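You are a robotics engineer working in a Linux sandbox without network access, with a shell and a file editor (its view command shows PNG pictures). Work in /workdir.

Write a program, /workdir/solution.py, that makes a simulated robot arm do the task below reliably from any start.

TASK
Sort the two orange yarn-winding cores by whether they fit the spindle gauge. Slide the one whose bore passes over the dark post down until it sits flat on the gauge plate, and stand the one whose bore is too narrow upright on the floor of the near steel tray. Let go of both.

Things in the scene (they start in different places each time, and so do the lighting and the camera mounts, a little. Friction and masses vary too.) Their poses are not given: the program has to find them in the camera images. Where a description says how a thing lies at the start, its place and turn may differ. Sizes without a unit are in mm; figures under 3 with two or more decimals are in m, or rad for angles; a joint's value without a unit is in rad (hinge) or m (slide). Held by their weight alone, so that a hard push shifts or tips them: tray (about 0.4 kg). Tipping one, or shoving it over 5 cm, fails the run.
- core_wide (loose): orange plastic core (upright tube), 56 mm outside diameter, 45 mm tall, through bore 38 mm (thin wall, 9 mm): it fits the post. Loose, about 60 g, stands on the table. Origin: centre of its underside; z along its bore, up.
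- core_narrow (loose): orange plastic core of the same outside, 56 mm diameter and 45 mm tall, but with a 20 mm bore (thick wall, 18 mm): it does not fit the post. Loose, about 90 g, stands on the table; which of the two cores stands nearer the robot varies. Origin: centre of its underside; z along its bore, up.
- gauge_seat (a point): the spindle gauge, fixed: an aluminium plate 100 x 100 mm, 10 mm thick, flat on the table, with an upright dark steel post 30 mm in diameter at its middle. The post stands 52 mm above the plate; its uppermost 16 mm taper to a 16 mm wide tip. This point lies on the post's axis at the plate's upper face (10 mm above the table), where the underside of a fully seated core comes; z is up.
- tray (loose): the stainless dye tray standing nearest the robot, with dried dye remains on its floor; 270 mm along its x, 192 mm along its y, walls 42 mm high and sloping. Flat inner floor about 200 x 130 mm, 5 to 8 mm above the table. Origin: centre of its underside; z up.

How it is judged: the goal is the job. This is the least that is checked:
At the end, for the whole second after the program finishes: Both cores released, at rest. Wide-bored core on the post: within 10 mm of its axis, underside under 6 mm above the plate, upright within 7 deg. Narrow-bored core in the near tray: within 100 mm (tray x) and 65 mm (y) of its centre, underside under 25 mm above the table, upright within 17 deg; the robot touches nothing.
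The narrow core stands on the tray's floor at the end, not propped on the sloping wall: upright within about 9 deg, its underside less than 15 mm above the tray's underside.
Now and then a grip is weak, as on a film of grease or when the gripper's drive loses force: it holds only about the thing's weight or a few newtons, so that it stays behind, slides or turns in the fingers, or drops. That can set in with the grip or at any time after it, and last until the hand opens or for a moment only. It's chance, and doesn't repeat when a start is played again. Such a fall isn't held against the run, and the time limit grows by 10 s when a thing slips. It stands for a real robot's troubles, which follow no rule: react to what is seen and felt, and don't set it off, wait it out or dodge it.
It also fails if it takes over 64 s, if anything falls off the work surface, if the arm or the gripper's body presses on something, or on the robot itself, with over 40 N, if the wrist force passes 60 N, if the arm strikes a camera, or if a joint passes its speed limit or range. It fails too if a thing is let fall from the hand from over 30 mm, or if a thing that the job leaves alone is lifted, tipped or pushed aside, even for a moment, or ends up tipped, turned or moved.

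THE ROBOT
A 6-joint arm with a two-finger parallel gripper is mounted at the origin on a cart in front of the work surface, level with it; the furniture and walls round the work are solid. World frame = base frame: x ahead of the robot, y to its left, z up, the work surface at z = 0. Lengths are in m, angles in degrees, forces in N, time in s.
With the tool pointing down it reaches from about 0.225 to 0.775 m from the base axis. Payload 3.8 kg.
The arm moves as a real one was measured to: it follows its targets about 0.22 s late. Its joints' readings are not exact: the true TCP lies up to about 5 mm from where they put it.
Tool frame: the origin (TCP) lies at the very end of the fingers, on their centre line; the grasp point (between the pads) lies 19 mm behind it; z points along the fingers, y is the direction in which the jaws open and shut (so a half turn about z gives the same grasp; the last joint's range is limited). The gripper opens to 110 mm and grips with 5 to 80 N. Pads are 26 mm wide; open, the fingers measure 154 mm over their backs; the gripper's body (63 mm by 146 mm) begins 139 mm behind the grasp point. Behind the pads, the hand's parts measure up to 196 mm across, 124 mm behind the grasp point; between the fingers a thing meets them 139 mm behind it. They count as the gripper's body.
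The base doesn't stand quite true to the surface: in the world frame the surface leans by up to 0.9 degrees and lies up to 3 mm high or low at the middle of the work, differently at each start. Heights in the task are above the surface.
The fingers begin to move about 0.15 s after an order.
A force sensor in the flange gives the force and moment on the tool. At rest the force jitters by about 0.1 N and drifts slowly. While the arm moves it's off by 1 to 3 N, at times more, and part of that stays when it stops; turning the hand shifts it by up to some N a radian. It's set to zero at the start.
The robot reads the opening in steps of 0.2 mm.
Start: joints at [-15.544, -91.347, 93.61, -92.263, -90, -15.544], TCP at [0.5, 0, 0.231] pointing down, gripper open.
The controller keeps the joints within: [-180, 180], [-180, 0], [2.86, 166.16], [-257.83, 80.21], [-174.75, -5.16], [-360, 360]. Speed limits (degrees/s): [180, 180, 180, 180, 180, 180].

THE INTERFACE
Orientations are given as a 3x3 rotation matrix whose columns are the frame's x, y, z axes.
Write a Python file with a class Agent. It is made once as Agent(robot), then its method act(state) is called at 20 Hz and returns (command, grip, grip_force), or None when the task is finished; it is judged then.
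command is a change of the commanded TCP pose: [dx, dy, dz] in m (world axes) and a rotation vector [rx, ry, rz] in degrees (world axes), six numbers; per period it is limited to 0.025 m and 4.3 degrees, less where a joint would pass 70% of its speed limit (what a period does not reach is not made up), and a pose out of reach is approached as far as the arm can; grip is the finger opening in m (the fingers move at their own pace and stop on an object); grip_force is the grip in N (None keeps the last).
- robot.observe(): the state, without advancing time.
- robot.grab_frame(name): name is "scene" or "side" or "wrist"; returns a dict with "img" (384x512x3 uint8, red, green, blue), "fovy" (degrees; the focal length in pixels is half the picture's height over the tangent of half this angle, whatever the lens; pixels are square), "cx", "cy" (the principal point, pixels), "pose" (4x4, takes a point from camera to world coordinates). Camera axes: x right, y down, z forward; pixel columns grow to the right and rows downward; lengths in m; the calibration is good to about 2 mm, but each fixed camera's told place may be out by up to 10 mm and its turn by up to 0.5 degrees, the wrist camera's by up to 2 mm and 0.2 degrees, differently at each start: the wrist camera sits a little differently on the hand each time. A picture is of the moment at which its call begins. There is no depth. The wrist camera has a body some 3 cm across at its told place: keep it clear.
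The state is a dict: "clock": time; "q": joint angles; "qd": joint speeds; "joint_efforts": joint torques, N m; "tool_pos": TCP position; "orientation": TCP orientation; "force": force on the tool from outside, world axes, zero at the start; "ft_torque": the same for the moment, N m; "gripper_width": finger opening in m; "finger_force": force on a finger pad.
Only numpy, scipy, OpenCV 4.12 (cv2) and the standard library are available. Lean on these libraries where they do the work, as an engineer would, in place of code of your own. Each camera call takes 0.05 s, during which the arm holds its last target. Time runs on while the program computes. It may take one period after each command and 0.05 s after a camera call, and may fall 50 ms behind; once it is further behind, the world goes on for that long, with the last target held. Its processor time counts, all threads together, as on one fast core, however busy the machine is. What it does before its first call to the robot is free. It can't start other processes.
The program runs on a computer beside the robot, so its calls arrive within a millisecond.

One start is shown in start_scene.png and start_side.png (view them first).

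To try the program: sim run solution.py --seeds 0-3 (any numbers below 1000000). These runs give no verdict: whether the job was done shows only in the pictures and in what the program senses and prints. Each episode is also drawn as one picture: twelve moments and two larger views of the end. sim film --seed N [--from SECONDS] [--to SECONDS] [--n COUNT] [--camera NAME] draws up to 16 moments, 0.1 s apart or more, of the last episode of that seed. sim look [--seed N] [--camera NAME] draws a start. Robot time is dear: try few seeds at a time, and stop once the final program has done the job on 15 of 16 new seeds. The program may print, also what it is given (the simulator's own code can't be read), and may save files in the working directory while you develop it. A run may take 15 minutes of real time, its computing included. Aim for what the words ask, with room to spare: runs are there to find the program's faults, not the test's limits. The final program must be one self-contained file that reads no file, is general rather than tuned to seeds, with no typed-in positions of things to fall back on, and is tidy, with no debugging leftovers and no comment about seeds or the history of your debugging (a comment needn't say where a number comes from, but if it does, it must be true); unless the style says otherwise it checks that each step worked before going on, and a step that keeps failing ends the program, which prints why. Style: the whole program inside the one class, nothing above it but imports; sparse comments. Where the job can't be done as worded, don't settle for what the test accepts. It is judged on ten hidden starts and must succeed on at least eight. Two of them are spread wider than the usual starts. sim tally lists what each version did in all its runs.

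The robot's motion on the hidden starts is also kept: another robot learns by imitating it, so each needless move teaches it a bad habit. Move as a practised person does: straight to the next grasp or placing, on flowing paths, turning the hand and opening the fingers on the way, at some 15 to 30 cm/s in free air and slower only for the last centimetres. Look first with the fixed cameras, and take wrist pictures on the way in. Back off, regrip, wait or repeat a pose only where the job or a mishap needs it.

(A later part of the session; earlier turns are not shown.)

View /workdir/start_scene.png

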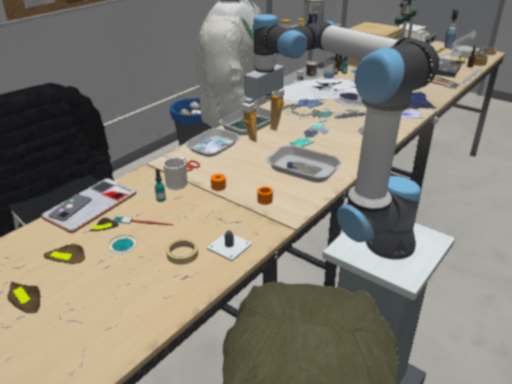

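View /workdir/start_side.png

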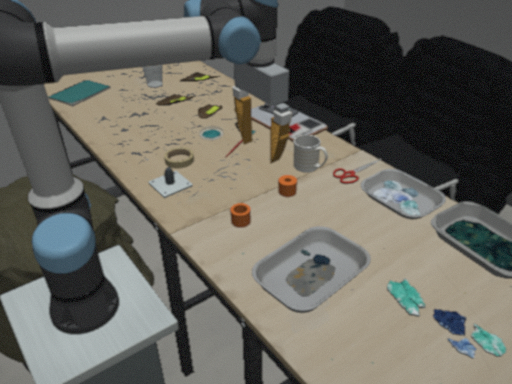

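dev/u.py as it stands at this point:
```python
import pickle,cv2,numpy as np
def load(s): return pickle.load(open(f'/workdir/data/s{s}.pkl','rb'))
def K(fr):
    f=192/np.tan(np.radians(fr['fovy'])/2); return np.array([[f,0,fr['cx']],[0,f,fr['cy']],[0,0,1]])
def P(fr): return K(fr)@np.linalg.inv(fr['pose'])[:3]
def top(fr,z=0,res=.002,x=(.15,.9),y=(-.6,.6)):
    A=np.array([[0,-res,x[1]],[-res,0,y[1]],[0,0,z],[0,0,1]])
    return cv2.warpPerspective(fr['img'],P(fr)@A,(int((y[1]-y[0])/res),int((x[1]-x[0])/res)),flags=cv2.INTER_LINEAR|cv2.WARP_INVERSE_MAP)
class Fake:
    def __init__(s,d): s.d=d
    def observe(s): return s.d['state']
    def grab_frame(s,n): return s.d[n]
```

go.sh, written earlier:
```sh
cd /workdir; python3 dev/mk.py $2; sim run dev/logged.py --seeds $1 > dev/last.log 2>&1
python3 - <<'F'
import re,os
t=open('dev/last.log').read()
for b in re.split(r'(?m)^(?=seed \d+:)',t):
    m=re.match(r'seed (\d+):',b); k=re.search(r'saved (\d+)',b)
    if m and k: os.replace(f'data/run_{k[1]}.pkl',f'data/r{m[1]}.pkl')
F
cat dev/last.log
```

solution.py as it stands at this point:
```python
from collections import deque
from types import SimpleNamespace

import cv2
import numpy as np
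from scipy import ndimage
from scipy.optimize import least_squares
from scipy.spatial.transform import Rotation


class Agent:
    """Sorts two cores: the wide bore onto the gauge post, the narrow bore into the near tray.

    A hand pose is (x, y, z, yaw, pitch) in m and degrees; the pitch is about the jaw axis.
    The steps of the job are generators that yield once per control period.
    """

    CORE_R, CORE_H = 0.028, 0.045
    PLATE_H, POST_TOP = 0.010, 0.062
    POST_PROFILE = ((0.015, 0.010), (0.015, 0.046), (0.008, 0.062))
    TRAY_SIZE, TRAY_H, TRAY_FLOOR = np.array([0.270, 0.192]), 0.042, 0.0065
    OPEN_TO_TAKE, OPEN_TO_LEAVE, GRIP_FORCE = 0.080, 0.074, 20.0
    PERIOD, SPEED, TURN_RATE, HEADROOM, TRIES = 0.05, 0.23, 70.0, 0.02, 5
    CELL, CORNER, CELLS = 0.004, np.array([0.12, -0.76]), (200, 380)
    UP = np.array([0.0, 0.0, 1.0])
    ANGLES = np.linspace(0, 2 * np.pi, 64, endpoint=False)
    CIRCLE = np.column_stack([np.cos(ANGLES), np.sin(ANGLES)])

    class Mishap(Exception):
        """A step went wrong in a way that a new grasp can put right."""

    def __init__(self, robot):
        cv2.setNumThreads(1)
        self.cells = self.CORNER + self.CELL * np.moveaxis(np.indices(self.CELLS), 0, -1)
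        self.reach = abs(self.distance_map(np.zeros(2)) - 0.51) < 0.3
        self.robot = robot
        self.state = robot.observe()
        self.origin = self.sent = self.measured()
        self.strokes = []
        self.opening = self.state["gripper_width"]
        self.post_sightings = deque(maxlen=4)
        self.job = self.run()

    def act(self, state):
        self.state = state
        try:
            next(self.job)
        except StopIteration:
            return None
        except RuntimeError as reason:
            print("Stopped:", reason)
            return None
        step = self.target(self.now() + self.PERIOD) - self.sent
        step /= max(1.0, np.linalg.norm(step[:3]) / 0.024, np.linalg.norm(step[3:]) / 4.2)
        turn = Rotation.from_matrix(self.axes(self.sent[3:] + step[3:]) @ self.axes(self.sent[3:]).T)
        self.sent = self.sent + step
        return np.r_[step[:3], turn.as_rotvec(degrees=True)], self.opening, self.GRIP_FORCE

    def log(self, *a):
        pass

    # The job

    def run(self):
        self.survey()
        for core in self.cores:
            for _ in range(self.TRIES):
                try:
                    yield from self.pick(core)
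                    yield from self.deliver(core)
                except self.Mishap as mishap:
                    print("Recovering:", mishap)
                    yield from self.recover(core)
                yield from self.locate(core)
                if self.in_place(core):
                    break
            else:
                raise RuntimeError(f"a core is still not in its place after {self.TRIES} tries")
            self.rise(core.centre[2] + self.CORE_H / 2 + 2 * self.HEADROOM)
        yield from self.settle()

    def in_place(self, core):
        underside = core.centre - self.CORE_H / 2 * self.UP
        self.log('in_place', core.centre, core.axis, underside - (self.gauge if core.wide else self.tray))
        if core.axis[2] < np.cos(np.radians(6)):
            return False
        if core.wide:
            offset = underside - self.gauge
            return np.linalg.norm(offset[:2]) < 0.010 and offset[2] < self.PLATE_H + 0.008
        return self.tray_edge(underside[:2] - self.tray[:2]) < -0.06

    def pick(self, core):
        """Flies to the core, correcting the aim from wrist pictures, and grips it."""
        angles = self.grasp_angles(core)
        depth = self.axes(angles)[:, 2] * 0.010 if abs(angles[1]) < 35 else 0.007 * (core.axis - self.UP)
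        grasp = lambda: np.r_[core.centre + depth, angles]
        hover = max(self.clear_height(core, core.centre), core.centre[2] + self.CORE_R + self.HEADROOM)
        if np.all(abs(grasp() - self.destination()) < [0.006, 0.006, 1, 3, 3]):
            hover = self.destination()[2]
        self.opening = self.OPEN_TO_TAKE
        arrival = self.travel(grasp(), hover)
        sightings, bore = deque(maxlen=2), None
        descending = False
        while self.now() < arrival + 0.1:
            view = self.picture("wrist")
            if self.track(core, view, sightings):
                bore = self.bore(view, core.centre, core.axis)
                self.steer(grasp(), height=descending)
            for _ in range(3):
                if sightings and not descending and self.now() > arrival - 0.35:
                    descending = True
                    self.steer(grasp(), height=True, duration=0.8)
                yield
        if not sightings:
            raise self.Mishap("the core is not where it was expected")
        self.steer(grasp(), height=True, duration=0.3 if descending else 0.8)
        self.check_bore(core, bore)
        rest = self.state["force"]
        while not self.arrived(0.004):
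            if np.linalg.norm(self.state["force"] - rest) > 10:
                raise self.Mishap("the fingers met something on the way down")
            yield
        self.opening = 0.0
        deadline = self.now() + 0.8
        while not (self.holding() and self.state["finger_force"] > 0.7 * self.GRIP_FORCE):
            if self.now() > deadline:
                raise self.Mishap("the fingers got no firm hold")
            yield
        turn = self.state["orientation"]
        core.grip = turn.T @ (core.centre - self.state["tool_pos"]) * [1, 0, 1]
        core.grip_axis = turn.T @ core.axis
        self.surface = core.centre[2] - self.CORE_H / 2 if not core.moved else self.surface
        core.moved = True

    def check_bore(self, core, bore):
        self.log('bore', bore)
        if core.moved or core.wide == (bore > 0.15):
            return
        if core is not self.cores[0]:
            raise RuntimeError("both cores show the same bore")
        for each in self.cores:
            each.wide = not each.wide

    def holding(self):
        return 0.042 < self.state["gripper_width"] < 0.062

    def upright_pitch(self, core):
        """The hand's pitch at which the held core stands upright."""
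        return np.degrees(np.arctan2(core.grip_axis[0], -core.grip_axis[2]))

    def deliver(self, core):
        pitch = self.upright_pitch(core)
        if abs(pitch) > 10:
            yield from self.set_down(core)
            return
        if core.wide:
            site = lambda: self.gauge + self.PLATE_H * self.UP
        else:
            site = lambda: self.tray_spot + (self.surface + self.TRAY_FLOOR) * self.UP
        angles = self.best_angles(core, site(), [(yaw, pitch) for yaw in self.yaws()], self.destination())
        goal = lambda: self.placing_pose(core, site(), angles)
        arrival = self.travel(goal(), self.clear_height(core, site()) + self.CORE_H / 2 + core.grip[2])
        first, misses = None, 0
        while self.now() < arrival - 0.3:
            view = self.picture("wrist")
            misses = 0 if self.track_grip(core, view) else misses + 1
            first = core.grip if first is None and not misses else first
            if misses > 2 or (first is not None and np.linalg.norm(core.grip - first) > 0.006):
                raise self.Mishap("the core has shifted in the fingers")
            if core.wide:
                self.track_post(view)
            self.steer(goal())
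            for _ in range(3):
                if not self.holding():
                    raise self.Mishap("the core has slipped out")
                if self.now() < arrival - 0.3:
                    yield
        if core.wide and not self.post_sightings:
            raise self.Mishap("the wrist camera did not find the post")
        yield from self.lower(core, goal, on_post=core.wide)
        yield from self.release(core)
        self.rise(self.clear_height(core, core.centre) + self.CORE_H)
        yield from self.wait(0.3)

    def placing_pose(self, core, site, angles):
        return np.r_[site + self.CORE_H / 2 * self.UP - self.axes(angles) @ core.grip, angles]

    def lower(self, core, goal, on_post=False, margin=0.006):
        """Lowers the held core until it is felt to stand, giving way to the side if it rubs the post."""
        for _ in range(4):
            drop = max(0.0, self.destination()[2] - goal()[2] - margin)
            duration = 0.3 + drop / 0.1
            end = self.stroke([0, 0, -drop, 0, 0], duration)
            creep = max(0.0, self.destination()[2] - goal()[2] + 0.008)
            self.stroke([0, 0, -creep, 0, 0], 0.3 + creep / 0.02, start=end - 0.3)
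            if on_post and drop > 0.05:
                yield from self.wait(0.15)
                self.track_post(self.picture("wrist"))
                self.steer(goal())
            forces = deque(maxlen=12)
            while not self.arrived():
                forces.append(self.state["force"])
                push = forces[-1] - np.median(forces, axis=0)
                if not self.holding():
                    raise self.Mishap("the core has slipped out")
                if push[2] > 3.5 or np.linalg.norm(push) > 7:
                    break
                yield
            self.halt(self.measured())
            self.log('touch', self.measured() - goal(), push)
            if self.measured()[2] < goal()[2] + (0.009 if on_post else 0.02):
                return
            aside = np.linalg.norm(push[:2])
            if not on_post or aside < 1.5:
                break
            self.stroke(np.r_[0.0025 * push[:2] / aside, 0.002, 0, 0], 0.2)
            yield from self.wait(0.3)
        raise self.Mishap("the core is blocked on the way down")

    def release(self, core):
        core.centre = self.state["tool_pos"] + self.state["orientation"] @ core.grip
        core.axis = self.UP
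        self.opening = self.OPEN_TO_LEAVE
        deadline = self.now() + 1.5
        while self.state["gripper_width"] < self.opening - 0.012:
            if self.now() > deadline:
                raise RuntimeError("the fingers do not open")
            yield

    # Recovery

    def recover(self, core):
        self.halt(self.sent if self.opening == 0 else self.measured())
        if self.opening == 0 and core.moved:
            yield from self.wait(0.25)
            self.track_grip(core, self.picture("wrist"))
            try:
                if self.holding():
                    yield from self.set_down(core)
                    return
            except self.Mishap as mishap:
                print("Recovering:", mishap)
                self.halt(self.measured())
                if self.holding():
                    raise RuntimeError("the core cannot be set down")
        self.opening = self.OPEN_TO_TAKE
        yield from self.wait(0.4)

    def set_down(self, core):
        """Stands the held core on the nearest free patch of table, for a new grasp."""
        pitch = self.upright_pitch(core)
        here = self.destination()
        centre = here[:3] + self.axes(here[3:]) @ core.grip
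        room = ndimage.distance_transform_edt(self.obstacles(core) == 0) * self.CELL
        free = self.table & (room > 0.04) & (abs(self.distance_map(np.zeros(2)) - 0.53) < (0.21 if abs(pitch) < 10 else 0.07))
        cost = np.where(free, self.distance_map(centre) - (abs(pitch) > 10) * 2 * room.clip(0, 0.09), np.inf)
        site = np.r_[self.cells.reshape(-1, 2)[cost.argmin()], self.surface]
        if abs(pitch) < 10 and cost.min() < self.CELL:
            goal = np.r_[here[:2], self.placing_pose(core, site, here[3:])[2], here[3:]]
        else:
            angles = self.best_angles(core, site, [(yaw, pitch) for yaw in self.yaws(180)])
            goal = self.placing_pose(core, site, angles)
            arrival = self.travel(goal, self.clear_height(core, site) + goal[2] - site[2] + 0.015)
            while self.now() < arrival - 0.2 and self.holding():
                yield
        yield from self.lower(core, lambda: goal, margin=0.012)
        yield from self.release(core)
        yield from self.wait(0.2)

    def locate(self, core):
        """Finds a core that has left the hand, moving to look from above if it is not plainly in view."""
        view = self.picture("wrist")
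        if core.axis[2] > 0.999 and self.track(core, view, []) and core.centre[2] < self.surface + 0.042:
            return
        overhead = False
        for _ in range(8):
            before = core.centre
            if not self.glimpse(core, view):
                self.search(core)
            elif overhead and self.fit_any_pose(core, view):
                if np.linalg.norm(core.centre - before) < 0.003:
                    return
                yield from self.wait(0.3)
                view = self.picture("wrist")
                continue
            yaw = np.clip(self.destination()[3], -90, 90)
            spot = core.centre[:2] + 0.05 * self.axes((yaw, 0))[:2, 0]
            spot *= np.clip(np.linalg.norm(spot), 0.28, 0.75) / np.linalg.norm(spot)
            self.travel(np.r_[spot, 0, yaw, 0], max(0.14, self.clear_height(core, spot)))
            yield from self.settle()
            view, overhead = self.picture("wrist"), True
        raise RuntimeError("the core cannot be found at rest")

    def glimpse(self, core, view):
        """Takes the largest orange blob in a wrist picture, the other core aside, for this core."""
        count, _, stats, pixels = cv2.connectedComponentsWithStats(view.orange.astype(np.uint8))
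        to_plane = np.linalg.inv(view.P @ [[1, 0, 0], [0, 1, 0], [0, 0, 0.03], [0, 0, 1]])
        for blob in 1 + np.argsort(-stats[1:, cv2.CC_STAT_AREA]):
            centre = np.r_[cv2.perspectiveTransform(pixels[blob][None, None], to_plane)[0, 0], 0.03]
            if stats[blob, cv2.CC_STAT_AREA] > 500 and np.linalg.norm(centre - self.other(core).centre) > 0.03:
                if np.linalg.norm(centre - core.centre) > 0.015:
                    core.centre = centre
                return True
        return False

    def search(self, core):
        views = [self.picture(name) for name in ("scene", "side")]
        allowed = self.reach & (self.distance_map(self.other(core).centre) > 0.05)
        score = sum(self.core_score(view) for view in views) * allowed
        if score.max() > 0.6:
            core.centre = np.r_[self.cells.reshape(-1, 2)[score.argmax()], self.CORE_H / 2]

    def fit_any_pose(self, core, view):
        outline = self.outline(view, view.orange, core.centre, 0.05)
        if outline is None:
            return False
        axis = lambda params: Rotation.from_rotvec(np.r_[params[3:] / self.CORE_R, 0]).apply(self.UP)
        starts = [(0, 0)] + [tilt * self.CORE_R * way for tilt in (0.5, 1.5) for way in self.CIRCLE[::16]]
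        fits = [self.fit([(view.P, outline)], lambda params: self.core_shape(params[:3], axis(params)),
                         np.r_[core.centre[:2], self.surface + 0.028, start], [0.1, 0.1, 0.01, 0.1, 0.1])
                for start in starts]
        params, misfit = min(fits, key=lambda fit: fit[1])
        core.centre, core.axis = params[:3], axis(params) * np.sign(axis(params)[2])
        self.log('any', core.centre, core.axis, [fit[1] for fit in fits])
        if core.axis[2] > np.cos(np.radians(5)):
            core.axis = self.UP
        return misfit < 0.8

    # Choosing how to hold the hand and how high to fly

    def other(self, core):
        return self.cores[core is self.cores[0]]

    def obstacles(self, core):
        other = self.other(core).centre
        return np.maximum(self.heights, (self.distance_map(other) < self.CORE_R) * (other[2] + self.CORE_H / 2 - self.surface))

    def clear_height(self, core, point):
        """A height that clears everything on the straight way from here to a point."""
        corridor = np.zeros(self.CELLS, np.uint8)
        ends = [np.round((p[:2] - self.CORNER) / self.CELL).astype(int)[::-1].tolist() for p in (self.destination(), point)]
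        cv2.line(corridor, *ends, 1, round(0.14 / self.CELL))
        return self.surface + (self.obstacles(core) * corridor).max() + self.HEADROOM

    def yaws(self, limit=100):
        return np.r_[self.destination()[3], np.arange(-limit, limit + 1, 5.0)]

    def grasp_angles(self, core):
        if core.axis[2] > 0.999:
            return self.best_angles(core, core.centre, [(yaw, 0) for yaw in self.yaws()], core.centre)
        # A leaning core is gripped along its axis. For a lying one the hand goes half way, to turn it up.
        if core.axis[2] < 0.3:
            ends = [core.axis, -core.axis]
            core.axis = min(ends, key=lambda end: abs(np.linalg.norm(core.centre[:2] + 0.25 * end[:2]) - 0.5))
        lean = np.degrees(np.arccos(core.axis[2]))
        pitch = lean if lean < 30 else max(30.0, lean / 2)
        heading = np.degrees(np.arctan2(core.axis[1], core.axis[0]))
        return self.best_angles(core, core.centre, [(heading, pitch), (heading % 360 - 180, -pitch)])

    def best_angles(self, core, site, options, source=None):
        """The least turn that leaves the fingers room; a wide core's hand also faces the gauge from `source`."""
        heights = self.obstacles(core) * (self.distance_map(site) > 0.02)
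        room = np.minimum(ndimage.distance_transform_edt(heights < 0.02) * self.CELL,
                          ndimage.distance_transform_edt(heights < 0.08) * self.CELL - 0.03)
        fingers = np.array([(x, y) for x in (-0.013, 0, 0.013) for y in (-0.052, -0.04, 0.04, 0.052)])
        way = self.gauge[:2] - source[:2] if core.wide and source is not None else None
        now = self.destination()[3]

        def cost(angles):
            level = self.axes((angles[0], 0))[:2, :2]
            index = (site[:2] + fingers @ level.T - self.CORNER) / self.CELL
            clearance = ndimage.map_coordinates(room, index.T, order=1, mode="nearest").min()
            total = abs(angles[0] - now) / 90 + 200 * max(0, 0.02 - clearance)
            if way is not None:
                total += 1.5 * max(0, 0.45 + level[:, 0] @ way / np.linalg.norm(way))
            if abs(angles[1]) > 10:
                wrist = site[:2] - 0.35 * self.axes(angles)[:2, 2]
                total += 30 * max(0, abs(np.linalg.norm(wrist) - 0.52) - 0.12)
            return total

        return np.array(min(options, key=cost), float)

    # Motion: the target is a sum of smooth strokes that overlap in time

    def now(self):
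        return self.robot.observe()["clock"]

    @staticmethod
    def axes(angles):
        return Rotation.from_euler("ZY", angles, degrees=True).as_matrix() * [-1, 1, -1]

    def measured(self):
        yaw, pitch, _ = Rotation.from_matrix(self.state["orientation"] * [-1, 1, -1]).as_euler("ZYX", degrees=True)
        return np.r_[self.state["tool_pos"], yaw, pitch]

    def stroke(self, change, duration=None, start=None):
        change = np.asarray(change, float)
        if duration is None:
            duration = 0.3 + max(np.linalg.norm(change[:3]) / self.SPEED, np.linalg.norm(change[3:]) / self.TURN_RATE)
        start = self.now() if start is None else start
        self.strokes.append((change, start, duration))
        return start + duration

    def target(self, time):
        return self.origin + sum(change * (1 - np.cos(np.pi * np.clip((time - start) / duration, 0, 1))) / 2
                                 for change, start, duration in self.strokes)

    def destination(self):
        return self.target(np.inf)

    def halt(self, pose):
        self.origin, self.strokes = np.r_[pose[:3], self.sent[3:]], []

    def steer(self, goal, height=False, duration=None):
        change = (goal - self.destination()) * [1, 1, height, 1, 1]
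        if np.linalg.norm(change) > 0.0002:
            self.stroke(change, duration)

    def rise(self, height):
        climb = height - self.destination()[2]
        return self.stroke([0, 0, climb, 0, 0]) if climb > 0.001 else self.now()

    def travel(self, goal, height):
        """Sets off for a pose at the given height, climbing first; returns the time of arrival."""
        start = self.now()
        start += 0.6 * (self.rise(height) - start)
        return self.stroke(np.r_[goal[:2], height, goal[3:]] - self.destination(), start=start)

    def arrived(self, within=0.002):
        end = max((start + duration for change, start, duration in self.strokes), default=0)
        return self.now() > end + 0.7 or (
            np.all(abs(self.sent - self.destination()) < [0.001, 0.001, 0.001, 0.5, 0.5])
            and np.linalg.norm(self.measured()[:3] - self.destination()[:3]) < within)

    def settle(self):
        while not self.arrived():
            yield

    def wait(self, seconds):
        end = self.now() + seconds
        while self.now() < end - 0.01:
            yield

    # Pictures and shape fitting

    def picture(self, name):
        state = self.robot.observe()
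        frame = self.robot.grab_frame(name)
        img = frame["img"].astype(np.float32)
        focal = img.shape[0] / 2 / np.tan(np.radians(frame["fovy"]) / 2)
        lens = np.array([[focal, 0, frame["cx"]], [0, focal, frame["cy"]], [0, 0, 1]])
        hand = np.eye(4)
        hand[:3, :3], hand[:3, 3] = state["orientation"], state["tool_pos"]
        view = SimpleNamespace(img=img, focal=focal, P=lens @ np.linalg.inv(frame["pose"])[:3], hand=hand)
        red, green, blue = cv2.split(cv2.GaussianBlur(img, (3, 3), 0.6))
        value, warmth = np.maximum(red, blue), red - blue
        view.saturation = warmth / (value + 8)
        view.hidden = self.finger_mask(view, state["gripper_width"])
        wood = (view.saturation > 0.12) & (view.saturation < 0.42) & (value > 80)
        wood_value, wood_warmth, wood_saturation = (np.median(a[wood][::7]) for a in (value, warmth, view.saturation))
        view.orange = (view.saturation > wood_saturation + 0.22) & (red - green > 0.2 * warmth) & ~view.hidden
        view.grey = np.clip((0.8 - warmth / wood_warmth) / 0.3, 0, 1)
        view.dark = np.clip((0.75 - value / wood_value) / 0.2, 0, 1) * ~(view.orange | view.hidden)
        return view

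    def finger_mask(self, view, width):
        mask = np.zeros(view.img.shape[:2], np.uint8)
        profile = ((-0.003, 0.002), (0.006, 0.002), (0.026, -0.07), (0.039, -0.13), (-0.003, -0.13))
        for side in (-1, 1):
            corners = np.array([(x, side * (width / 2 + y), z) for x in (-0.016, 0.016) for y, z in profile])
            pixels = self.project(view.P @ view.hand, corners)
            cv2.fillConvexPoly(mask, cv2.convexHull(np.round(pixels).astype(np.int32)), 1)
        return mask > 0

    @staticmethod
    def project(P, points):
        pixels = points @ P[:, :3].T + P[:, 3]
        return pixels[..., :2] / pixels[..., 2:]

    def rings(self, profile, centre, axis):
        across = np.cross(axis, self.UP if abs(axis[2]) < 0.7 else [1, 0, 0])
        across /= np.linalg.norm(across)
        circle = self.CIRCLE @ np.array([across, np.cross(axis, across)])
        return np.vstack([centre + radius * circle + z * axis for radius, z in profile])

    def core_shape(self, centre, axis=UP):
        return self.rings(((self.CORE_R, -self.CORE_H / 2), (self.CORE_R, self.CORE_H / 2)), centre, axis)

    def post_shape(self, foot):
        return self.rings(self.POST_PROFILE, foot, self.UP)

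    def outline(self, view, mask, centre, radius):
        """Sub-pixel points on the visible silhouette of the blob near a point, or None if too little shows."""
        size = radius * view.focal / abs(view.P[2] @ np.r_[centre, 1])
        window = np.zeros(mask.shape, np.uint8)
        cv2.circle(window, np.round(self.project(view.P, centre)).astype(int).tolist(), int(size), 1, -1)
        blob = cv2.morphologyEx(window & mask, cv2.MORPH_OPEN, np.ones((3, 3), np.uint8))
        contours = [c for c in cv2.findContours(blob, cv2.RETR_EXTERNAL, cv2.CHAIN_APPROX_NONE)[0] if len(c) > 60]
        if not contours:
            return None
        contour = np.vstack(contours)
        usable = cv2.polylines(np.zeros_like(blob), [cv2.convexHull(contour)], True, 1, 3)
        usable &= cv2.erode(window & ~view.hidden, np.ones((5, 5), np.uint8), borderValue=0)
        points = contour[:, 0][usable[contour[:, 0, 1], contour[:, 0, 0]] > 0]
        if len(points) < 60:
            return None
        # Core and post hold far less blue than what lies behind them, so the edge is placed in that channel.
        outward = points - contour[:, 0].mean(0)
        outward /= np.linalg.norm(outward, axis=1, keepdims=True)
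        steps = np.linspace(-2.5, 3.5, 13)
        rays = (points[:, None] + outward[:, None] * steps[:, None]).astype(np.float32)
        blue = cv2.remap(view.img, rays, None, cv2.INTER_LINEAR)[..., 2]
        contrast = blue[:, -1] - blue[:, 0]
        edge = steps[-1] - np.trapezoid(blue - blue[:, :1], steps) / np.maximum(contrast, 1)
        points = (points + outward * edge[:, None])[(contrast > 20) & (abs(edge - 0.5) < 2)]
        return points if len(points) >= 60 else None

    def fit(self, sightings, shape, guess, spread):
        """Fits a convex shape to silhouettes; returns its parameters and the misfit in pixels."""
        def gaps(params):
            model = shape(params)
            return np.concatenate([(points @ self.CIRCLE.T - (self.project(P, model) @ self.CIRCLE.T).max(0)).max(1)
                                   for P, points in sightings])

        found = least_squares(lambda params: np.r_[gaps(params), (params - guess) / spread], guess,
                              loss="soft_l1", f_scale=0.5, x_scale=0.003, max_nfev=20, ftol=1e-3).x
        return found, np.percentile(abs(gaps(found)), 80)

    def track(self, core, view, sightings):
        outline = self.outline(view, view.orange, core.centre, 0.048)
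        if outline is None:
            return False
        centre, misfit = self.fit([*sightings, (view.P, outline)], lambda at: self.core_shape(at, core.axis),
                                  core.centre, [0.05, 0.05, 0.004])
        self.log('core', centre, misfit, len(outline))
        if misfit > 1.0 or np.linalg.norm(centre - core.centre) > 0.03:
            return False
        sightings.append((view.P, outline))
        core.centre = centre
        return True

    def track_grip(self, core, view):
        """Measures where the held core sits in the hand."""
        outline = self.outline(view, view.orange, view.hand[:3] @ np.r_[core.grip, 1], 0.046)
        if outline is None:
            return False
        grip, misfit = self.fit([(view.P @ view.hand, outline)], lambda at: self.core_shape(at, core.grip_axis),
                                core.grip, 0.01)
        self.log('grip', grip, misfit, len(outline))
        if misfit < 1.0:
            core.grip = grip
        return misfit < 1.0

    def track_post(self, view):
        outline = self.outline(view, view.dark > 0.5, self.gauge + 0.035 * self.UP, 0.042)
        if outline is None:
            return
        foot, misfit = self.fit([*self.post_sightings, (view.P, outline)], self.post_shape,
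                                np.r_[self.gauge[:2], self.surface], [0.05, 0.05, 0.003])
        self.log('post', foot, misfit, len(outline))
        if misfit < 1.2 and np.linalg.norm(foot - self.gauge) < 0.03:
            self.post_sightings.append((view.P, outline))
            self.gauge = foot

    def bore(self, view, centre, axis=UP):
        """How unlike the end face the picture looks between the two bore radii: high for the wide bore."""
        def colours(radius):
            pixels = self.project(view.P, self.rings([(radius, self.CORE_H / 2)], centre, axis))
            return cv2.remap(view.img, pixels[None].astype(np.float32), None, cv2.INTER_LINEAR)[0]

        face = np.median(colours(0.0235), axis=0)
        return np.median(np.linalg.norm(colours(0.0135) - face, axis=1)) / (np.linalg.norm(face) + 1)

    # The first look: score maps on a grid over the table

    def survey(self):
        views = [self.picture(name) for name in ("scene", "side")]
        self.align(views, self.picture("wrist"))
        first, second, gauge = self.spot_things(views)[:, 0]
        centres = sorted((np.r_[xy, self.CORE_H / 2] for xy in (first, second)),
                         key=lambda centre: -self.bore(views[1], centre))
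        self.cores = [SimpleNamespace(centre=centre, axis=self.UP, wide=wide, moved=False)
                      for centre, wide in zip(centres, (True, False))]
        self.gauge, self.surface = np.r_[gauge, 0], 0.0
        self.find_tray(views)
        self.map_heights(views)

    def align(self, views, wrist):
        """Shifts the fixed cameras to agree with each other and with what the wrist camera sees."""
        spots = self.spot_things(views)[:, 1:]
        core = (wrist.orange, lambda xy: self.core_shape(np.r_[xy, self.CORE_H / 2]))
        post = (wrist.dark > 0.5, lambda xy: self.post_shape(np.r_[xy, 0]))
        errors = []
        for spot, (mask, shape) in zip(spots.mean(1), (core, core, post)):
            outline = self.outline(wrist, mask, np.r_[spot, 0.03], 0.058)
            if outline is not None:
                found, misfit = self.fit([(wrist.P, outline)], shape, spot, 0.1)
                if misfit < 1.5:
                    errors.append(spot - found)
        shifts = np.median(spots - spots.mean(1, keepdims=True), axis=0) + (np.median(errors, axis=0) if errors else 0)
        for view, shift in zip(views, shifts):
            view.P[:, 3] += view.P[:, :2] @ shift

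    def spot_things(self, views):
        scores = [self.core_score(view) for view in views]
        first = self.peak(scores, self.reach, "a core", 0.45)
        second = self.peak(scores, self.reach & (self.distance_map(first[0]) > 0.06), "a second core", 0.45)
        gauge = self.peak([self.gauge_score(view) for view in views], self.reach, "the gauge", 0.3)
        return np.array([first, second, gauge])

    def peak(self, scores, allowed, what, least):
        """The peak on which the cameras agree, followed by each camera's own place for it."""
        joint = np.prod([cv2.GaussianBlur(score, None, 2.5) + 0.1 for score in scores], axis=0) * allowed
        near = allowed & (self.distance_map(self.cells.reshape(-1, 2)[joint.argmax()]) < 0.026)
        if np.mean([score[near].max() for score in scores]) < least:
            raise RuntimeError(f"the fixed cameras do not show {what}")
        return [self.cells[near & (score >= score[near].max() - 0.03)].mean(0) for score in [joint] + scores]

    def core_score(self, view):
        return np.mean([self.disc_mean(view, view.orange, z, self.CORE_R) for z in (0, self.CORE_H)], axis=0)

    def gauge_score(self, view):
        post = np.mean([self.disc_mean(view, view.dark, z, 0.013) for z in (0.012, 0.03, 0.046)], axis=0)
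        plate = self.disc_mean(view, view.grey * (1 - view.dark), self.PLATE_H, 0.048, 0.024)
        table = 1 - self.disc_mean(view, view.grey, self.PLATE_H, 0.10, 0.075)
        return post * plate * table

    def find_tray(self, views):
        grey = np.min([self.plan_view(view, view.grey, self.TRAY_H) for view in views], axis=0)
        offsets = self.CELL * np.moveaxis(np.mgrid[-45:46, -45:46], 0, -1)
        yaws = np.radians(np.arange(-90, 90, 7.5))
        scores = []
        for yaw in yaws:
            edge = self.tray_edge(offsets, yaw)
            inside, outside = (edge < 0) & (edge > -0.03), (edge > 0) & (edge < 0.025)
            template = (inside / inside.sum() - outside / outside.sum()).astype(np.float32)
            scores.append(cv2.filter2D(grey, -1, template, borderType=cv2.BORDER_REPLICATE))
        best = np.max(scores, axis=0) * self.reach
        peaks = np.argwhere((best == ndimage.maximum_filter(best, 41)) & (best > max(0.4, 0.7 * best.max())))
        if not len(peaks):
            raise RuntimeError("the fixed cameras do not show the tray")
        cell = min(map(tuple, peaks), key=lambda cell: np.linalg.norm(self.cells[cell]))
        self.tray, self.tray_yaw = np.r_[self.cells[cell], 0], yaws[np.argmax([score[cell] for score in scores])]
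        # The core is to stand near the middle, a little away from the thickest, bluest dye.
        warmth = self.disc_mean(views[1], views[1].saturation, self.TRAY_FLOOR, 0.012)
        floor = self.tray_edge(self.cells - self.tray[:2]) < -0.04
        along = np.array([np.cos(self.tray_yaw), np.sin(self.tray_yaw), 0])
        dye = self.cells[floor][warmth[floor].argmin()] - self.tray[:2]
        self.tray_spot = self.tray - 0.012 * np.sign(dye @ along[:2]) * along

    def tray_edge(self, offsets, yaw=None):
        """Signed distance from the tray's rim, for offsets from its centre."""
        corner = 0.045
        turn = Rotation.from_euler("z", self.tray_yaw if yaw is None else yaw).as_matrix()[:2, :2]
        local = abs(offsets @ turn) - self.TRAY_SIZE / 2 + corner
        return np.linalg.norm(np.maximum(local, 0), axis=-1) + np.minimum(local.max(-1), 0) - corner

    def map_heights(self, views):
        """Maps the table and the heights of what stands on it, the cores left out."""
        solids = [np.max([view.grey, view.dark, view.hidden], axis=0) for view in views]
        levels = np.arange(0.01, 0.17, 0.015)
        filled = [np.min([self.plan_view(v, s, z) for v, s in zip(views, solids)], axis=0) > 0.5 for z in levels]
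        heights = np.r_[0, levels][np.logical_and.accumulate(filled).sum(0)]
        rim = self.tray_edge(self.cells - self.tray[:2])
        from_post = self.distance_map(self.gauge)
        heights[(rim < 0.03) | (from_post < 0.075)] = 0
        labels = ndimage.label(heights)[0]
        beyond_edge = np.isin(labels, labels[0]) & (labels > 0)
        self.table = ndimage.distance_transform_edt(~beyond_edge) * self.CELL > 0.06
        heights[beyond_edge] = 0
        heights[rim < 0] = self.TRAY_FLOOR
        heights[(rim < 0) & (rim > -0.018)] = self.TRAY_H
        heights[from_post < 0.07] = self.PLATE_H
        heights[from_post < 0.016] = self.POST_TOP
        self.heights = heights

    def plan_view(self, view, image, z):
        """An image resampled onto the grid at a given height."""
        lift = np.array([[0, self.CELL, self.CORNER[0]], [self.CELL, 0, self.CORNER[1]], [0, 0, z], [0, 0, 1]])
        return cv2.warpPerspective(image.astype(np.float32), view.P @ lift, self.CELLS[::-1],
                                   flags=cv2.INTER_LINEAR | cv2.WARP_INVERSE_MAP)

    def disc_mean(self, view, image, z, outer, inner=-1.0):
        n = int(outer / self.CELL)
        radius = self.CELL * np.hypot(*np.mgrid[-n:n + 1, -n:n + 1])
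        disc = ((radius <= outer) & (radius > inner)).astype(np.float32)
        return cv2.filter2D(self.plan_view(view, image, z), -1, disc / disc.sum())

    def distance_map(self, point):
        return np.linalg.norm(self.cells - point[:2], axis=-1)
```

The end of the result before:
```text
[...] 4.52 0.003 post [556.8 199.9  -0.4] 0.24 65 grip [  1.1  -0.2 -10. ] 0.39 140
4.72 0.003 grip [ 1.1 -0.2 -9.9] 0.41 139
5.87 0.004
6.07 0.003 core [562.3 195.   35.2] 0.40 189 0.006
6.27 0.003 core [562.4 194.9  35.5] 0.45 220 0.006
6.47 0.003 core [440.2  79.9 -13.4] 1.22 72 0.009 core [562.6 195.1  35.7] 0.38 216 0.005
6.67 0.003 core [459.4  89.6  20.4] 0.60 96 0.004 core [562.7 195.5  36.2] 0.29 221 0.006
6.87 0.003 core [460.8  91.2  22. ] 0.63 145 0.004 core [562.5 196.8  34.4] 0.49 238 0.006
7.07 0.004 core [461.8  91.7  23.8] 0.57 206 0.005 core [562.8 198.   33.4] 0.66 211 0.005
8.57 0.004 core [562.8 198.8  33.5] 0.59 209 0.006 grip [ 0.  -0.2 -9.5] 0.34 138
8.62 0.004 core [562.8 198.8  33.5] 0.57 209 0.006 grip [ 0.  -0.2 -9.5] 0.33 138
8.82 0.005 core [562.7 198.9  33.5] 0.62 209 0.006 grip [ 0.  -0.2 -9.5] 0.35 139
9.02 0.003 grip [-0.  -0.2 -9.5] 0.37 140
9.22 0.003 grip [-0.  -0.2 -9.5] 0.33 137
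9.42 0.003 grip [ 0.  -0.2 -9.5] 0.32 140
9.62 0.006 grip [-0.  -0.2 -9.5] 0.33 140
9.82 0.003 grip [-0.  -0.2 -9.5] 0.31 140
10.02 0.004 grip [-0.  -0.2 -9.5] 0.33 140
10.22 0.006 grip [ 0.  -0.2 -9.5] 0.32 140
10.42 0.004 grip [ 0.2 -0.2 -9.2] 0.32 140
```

```bash
cd /workdir; cat > dev/an2.py <<'E'
import sys,pickle,cv2,numpy as np
sys.path[:0]=['dev','.']
from solution import Agent
from u import *
np.set_printoptions(precision=1,suppress=True,linewidth=200)
rows,frames=pickle.load(open('data/r0.pkl','rb'))
S=np.array([611.07,219.03,581.39,147.08,509.63,176.01,538.05,248.14]).reshape(4,2)/1e3
for n,st,f in frames:
    if n!='wrist' or st['clock']>9: continue
    a=Agent(Fake({'state':st,n:f})); v=a.picture(n); t=st['clock']
    g=cv2.GaussianBlur(v.img.mean(2),None,1.0); out=''
    for k in range(4):
        u=a.project(v.P,np.r_[S[k],.02]); x,y=np.round(u).astype(int)
        ok=False
        if (10<x<498 and 10<y<340) and not v.hidden[y-4:y+5,x-4:x+5].any() and not v.orange[y-7:y+8,x-7:x+8].any():
            d=(cv2.GaussianBlur(g,None,3)-g)[y-5:y+6,x-5:x+6]; j,i=np.unravel_index(d.argmax(),d.shape)
            if 1<i<9 and 1<j<9 and d.max()>15:
                w=d[j-2:j+3,i-2:i+3].clip(0); yy,xx=np.mgrid[-2:3,-2:3]
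                u=np.array([x-5+i+(w*xx).sum()/w.sum(),y-5+j+(w*yy).sum()/w.sum(),1])
                p=np.linalg.solve(v.P@np.array([[1,0,0],[0,1,0],[0,0,.013],[0,0,1]]),u); out+=' %s@%s'%(p[:2]/p[2]*1e3,u[:2].round().astype(int)); ok=True
        if not ok: out+=' '*24
    print('%.2f'%t,st['tool_pos']*1e3,out)
# straightness of seam / body edge
for s in (0,2,5):
    im=load(s)['wrist']['img'].astype(float).mean(2)
    ys=np.arange(2,200,2); xs=[]
    for y in ys:
        r=im[y,130:175]; i=r.argmin(); w=(np.median(r)-r[i-4:i+5]).clip(0); xs.append(130+i+(w*np.arange(-4,5)).sum()/max(w.sum(),1) if 4<=i<40 else np.nan)
    xs=np.array(xs); k=np.isfinite(xs); print('seam',np.polyfit((ys[k]-100)/100,xs[k],2).round(2).tolist())
    b=load(s)['wrist']['img'].astype(float); e=[]
    for x in (5,30,60,150,250,330,400,450,505):
        c=b[340:362,x-3:x+4].mean((1,2)); gr=abs(np.diff(c)); i=gr.argmax(); e.append(round(340+i+(gr[i+1]-gr[i-1])/gr[i-1:i+2].sum(),1) if 0<i<20 else None)
    print('body',[float(x) if x else x for x in e])
E
python3 dev/an2.py
```

```text
0.10 [500.    0.  231.1]  [610.6 223.6]@[66 85] [581.1 149.8]@[126 109] [507.6 178.7]@[109 166] [537.3 252.5]@[ 51 143]
0.32 [500.    0.  231.1]  [610.6 223.6]@[66 85] [581.1 149.8]@[126 109] [507.6 178.7]@[109 166] [537.3 252.5]@[ 51 143]
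0.52 [501.   -0.2 230.4]  [610.5 223.4]@[66 86] [581.  149.7]@[126 110] [508.1 178.3]@[109 166] [537.1 252.7]@[ 50 144]
0.72 [513.4  -2.9 221.2]  [610.2 223.5]@[61 96] [580.9 149.6]@[122 120] [507.6 179. ]@[104 177] [536.6 252.8]@[ 45 155]
0.92 [540.   -9.6 197.6]  [609.9 223.5]@[ 47 118] [580.4 149.6]@[111 143] [506.8 178.8]@[ 93 202] [536.  252.8]@[ 31 179]
1.12 [574.1 -19.  163.6]  [609.1 224. ]@[ 24 150] [579.7 149.7]@[ 93 176]                                                
1.32 [610.  -29.2 126.5]                          [579. 150.]@[ 70 216]                                                
1.52 [638.6 -37.5  92.7]                                                                                                 
3.07 [657.2 -43.7  13.6]                                                                                                 
3.12 [657.2 -43.7  13.6]                                                                                                 
3.32 [656.9 -43.7  14.9]                                                                                                 
3.52 [656.9 -43.7  31.1]                                                                                                 
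3.72 [656.9 -42.6  63.2]                                                                                                 
3.92 [651.9 -30.   87.2]                                                                                                 
4.12 [639.3   1.   93.6]                                                                                                 
4.32 [621.3  45.8  94.8]  [608.4 223.2]@[ 49 190]                                                 [534.1 252.8]@[ 21 261]
4.52 [600.4  97.2  95. ]  [609.5 221.7]@[107 165]                                                 [535.1 251.6]@[ 71 236]
4.72 [579.5 146.8  95. ]  [610.4 220.7]@[166 146]                                                 [536.3 250.2]@[124 216]
5.87 [555.6 201.8  59.7]  [611.7 219.2]@[234 133] [581.9 144.8]@[312 192] [507.9 174.6]@[254 263]                        
6.07 [555.6 201.8  63.8]  [611.6 219.3]@[234 133] [581.9 145. ]@[311 191] [508.  174.6]@[254 261]                        
6.27 [554.9 200.9  69.8]  [611.3 219.5]@[233 132] [582.1 145. ]@[309 188] [507.7 174.6]@[253 258]                        
6.47 [545.1 189.6  74. ]  [611.7 219.7]@[223 116] [582.  145.6]@[298 173] [507.8 175.1]@[243 243] [537.3 249.7]@[169 191]
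6.67 [521.3 162.1  75.3]  [611.8 220.4]@[197  78] [582.3 146.4]@[274 137] [508. 176.]@[219 210] [537.6 250.5]@[143 156]
6.87 [487.3 124.7  75.6]  [612.5 221.8]@[159  20] [583.  147.7]@[240  83] [508.7 176.8]@[186 161] [538.1 251.3]@[106 104]
7.07 [462.4  96.5  69.6]                          [583.1 148.4]@[212  40] [508.7 177.9]@[156 124] [538.5 252.5]@[71 62]
8.57 [461.6  91.2  14. ]                          [583.4 149.3]@[193  15] [509.1 178.9]@[123 121] [539.1 253.8]@[14 42]
8.62 [461.6  91.2  14. ]                          [582.9 148.3]@[194  16] [509.1 178.9]@[123 121] [539.1 253.8]@[14 42]
8.82 [461.3  91.2  15.3]                          [584.  148.8]@[194  14] [508.9 178.8]@[124 121] [539.1 254. ]@[15 42]
seam [-0.72, 6.57, 153.22]
body [350.4, 350.5, 350.2, 350.2, 349.9, 349.3, 349.6, 349.4, 349.3]
seam [-4.03, 6.16, 157.37]
body [348.0, 348.6, 348.2, 349.1, 348.7, 349.6, 349.3, 349.6, 349.7]
seam [1.87, 6.56, 154.66]
body [355.5, 349.0, 344.1, 342.6, 351.2, 351.3, 352.7, 343.1, 358.0]
```

```bash
cd /workdir; cat > dev/ed.py <<'E'
def edit(pairs,path='/workdir/solution.py'):
    s=open(path).read()
    for a,b in pairs:
        assert s.count(a)==1,(s.count(a),a)
        s=s.replace(a,b)
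    open(path,'w').write(s)
E
python3 - <<'E'
import sys; sys.path.insert(0,'dev')
from ed import edit
edit([
("        self.post_sightings = deque(maxlen=4)\n",""),
("""        sightings, bore = deque(maxlen=2), None
        descending = False
""","""        bore, descending = None, False
"""),
("if self.track(core, view, sightings):","if self.track(core, view):"),
("if sightings and not descending and","if bore is not None and not descending and"),
("        if not sightings:\n","        if bore is None:\n"),
("        if core.wide and not self.post_sightings:","        if core.wide and not self.post_seen:"),
("self.track(core, view, []) and","self.track(core, view) and"),
("self.fit([(view.P, outline)], lambda params","self.fit(view.P, outline, lambda params"),
("def fit(self, sightings, shape, guess, spread):","def fit(self, P, outline, shape, guess, spread):"),
("to silhouettes; returns","to a silhouette; returns"),
("""            model = shape(params)
            return np.concatenate([(points @ self.CIRCLE.T - (self.project(P, model) @ self.CIRCLE.T).max(0)).max(1)
                                   for P, points in sightings])
""","""            support = (self.project(P, shape(params)) @ self.CIRCLE.T).max(0)
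            return (outline @ self.CIRCLE.T - support).max(1)
"""),
("def track(self, core, view, sightings):","def track(self, core, view):"),
("""self.fit([*sightings, (view.P, outline)], lambda at: self.core_shape(at, core.axis),
                                  core.centre, [0.05, 0.05, 0.004])""","""self.fit(view.P, outline, lambda at: self.core_shape(at, core.axis),
                                  core.centre, [0.05, 0.05, 0.004 if len(outline) > 130 else 1e-5])"""),
("        sightings.append((view.P, outline))\n        core.centre","        core.centre"),
("self.fit([(view.P @ view.hand, outline)], lambda","self.fit(view.P @ view.hand, outline, lambda"),
("""        foot, misfit = self.fit([*self.post_sightings, (view.P, outline)], self.post_shape,
                                np.r_[self.gauge[:2], self.surface], [0.05, 0.05, 0.003])
        self.log('post', foot, misfit, len(outline))
        if misfit < 1.2 and np.linalg.norm(foot - self.gauge) < 0.03:
            self.post_sightings.append((view.P, outline))
            self.gauge = foot
""","""        foot, misfit = self.fit(view.P, outline, self.post_shape, self.gauge[:2], 0.01)
        self.log('post', foot, misfit, len(outline))
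        if misfit < 1.0 and np.linalg.norm(foot - self.gauge[:2]) < 0.03:
            self.gauge, self.post_seen = np.r_[foot, self.surface], True
"""),
("self.rings(self.POST_PROFILE, foot, self.UP)","self.rings(self.POST_PROFILE, np.r_[foot, self.surface], self.UP)"),
("        self.gauge, self.surface = np.r_[gauge, 0], 0.0\n","        self.gauge, self.post_seen = np.r_[gauge, 0], False\n"),
("        self.strokes = []\n","        self.strokes = []\n        self.surface = 0.0\n"),
("lambda xy: self.post_shape(np.r_[xy, 0]))","self.post_shape)"),
("self.fit([(wrist.P, outline)], shape","self.fit(wrist.P, outline, shape"),
])
E
bash dev/go.sh 0-1
```

```text
seed 0: ran (20.05 s, 0.35 s of it while the program computed)
  peaks (forces smoothed over 0.04 s; joint_speed as a share of its limit): {'wrist_N': 24.35, 'joint_speed': 0.45}
  printed:
    0.38 core [ 0.6585 -0.0428  0.0219] 0.4767 148
    0.58 core [ 0.6584 -0.0427  0.0224] 0.4389 150
    0.78 core [ 0.6581 -0.0428  0.0226] 0.3941 147
    0.98 core [ 0.6574 -0.0427  0.0249] 0.3433 153
    1.18 core [ 0.6572 -0.0427  0.0265] 0.4111 158
    1.38 core [ 0.6575 -0.0433  0.0258] 0.3615 175
    1.58 core [ 0.6572 -0.0441  0.0241] 0.3522 176
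    1.73 bore 0.4796
    2.58 grip [ 0.0009 -0.0002 -0.0093] 0.3371 140
    2.78 grip [ 0.0008 -0.0002 -0.0093] 0.3306 139
    2.98 grip [ 0.0009 -0.0002 -0.0092] 0.3236 140
    3.18 grip [ 0.0008 -0.0002 -0.0093] 0.316 140
    3.38 grip [ 0.0008 -0.0002 -0.0093] 0.3327 140
    3.58 grip [ 0.0009 -0.0002 -0.0092] 0.3262 141
    3.58 post [0.5562 0.2004] 0.3872 81
    3.78 grip [ 0.0008 -0.0002 -0.0093] 0.332 140
    3.78 post [0.557  0.1993] 0.3997 151
    3.98 grip [ 0.0008 -0.0001 -0.0093] 0.4118 139
    3.98 post [0.5579 0.1983] 0.3 129
    4.28 post [0.5593 0.1969] 0.2518 70
    5.38 touch [-0.     -0.      0.0009 -0.0007  0.0065] [-3.8283  0.0648 13.9834]
    5.93 core [0.5605 0.197  0.0354] 0.4392 263
    5.93 in_place [0.5605 0.197  0.0354] [0. 0. 1.] [0.0012 0.0002 0.0113]
    5.98 core [0.4591 0.0864 0.0225] 8.9773 99
    6.18 core [ 0.4345  0.0634 -0.0312] 10.4083 144
    6.38 core [0.4561 0.0844 0.0086] 2.8081 193
    6.58 core [0.461  0.0892 0.0223] 0.4299 190
    6.78 core [0.4614 0.0901 0.0224] 0.4421 192
    6.98 core [0.4618 0.091  0.0231] 0.4317 195
    7.13 bore 0.0063
    7.93 grip [-0.0002 -0.0002 -0.0104] 0.3908 139
    8.13 grip [-0.0002 -0.0002 -0.0104] 0.393 137
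    8.33 grip [-0.0003 -0.0002 -0.0105] 0.478 141
    8.53 grip [-0.0003 -0.0002 -0.0105] 0.4277 139
    8.73 grip [-0.0002 -0.0002 -0.0103] 0.3147 140
    8.93 grip [-0.0002 -0.0002 -0.0103] 0.3167 140
    9.13 grip [-0.0002 -0.0002 -0.0103] 0.3375 140
    9.33 grip [-0.0001 -0.0002 -0.0102] 0.3632 140
    9.53 grip [-0.0001 -0.0002 -0.0102] 0.3366 142
    10.88 touch [ 0.0002 -0.0001 -0.0035  0.0027 -0.0165] [-0.1497  2.8386  9.9839]
    11.43 core [ 0.4781 -0.2074  0.0282] 1.7597 237
    12.74 any [ 0.4746 -0.2069  0.0336] [0.1828 0.0469 0.982 ] [0.8617 1.3254 0.7291 0.8237 0.8411 3.202  2.6171 3.524  2.7223]
    13.14 any [ 0.4746 -0.2068  0.0338] [0.1761 0.0354 0.9837] [1.1403 1.123  0.7648 0.8139 1.1404 3.3859 2.7322 3.0317 3.1454]
    13.14 in_place [ 0.4746 -0.2068  0.0338] [0.1761 0.0354 0.9837] [-0.0134  0.0012  0.0113]
    13.19 core [ 0.4746 -0.2068  0.0337] 0.7238 156
    13.39 core [ 0.4746 -0.2067  0.0341] 0.6457 161
    13.59 core [ 0.4748 -0.2067  0.0329] 0.6846 164
    13.79 core [ 0.477  -0.2064  0.0366] 1.1715 173
    13.99 core [ 0.4814 -0.2057  0.0422] 1.9974 187
    14.14 bore 0.0214
    14.99 grip [-0.0057 -0.0005 -0.0125] 0.9566 150
    15.19 grip [-0.0056 -0.0005 -0.0119] 0.7896 151
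    15.89 touch [ 0.0003 -0.0001  0.0085 -0.0199  0.4776] [ 2.0095  2.9445 14.209 ]
    16.44 core [ 0.4742 -0.2085  0.0276] 1.7018 233
    17.64 any [ 0.4752 -0.2084  0.0339] [0.008  0.0284 0.9996] [0.7092 1.431  0.793  0.7846 1.5487 2.9389 2.286  2.4911 2.31  ]
    17.99 any [ 0.4717 -0.2079  0.0326] [0.1869 0.0085 0.9824] [0.7941 1.1589 0.7365 0.7372 0.7908 2.9396 2.536  2.6363 2.6194]
    18.34 any [ 0.475  -0.2085  0.0334] [0.0127 0.0347 0.9993] [0.6909 1.3143 0.7795 0.7055 0.6875 2.8148 2.6231 2.4879 3.0409]
    18.69 any [ 0.4749 -0.2086  0.0334] [0.0176 0.0411 0.999 ] [0.8097 1.1945 0.8593 0.8247 0.7921 3.0353 2.6927 2.4718 2.6914]
    18.69 in_place [ 0.4749 -0.2086  0.0334] [0. 0. 1.] [-0.0131 -0.0006  0.0109]
    saved 41503
seed 1: ran (15.22 s, 0.33 s of it while the program computed)
  peaks (forces smoothed over 0.04 s; joint_speed as a share of its limit): {'wrist_N': 24.74, 'joint_speed': 0.21}
  printed:
    0.39 core [ 0.5642 -0.1076  0.0205] 0.4125 137
    0.59 core [ 0.5641 -0.1076  0.0205] 0.4125 126
    0.79 core [ 0.5639 -0.1075  0.0205] 0.3115 130
    0.99 core [ 0.5635 -0.1075  0.021 ] 0.4193 142
    1.19 core [ 0.5631 -0.1076  0.0206] 0.3819 158
    1.39 core [ 0.5624 -0.1077  0.0199] 0.4237 154
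    1.59 core [ 0.5619 -0.1077  0.0198] 0.4944 201
    1.74 bore 0.4365
    2.44 grip [ 0.0006  0.0018 -0.0095] 0.2726 143
    2.64 grip [ 0.0006  0.0017 -0.0094] 0.2728 144
    2.84 grip [ 0.0006  0.0017 -0.0095] 0.2857 143
    3.04 grip [ 0.0006  0.0017 -0.0095] 0.2993 144
    3.24 grip [ 0.0006  0.0017 -0.0095] 0.3059 144
    3.44 grip [ 0.0006  0.0018 -0.0094] 0.2785 143
    3.64 grip [ 0.0006  0.0017 -0.0095] 0.2762 144
    3.84 grip [ 0.0006  0.0017 -0.0095] 0.284 144
    3.84 post [0.5896 0.2153] 0.3673 137
    4.04 grip [ 0.0006  0.0018 -0.0095] 0.3147 144
    4.04 post [0.5899 0.2142] 0.3199 135
    4.39 post [0.5904 0.2123] 0.2675 66
    5.54 touch [-0.0001 -0.     -0.0003 -0.0006  0.0149] [-0.3247 -0.2206  4.7556]
    6.09 core [0.5917 0.2124 0.0302] 0.5996 232
    6.09 in_place [0.5917 0.2124 0.0302] [0. 0. 1.] [0.0013 0.0001 0.0104]
    6.54 core [0.6945 0.0027 0.0199] 0.5637 131
    6.74 core [0.694  0.0021 0.0179] 0.3682 186
    6.94 core [0.6932 0.0027 0.018 ] 0.3985 200
    7.14 core [0.6925 0.0034 0.018 ] 0.4926 139
    7.34 core [0.6919 0.0043 0.0194] 0.5091 154
    7.54 core [0.6914 0.0046 0.0189] 0.4797 204
    7.69 bore 0.009
    8.49 grip [ 0.0007  0.0017 -0.0097] 0.3125 144
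    8.69 grip [ 0.0007  0.0017 -0.0097] 0.2946 143
    8.89 grip [ 0.0007  0.0017 -0.0097] 0.3201 142
    9.09 grip [ 0.0008  0.0017 -0.0096] 0.3266 142
    9.29 grip [ 0.0007  0.0017 -0.0097] 0.325 142
    9.49 grip [ 0.0007  0.0017 -0.0097] 0.3229 142
    9.69 grip [ 0.0007  0.0017 -0.0097] 0.285 142
    9.89 grip [ 0.0008  0.0017 -0.0096] 0.2999 142
    10.09 grip [ 0.0007  0.0017 -0.0097] 0.3296 140
    10.29 grip [ 0.0008  0.0017 -0.0097] 0.3251 142
    11.64 touch [ 0.0002 -0.     -0.0004  0.0036 -0.0256] [-0.0151  3.023  13.2524]
    12.19 core [ 0.4249 -0.2649  0.0247] 1.3308 236
    13.49 any [ 0.4272 -0.2646  0.0308] [-0.0036  0.0479  0.9988] [0.4523 0.4543 0.4578 0.4368 0.445  2.624  2.6953 2.7409 2.649 ]
    13.84 any [ 0.4268 -0.2618  0.03  ] [ 0.0143 -0.1018  0.9947] [0.4956 0.4518 0.4956 0.5021 0.4888 2.5295 2.7791 2.7225 2.479 ]
    13.84 in_place [ 0.4268 -0.2618  0.03  ] [ 0.0143 -0.1018  0.9947] [-0.0092  0.0022  0.0075]
    saved 38531
seed 0 drawn, picture: /workdir/pics/film_17_0.png
seed 1 drawn, picture: /workdir/pics/film_17_1.png
2 run
```

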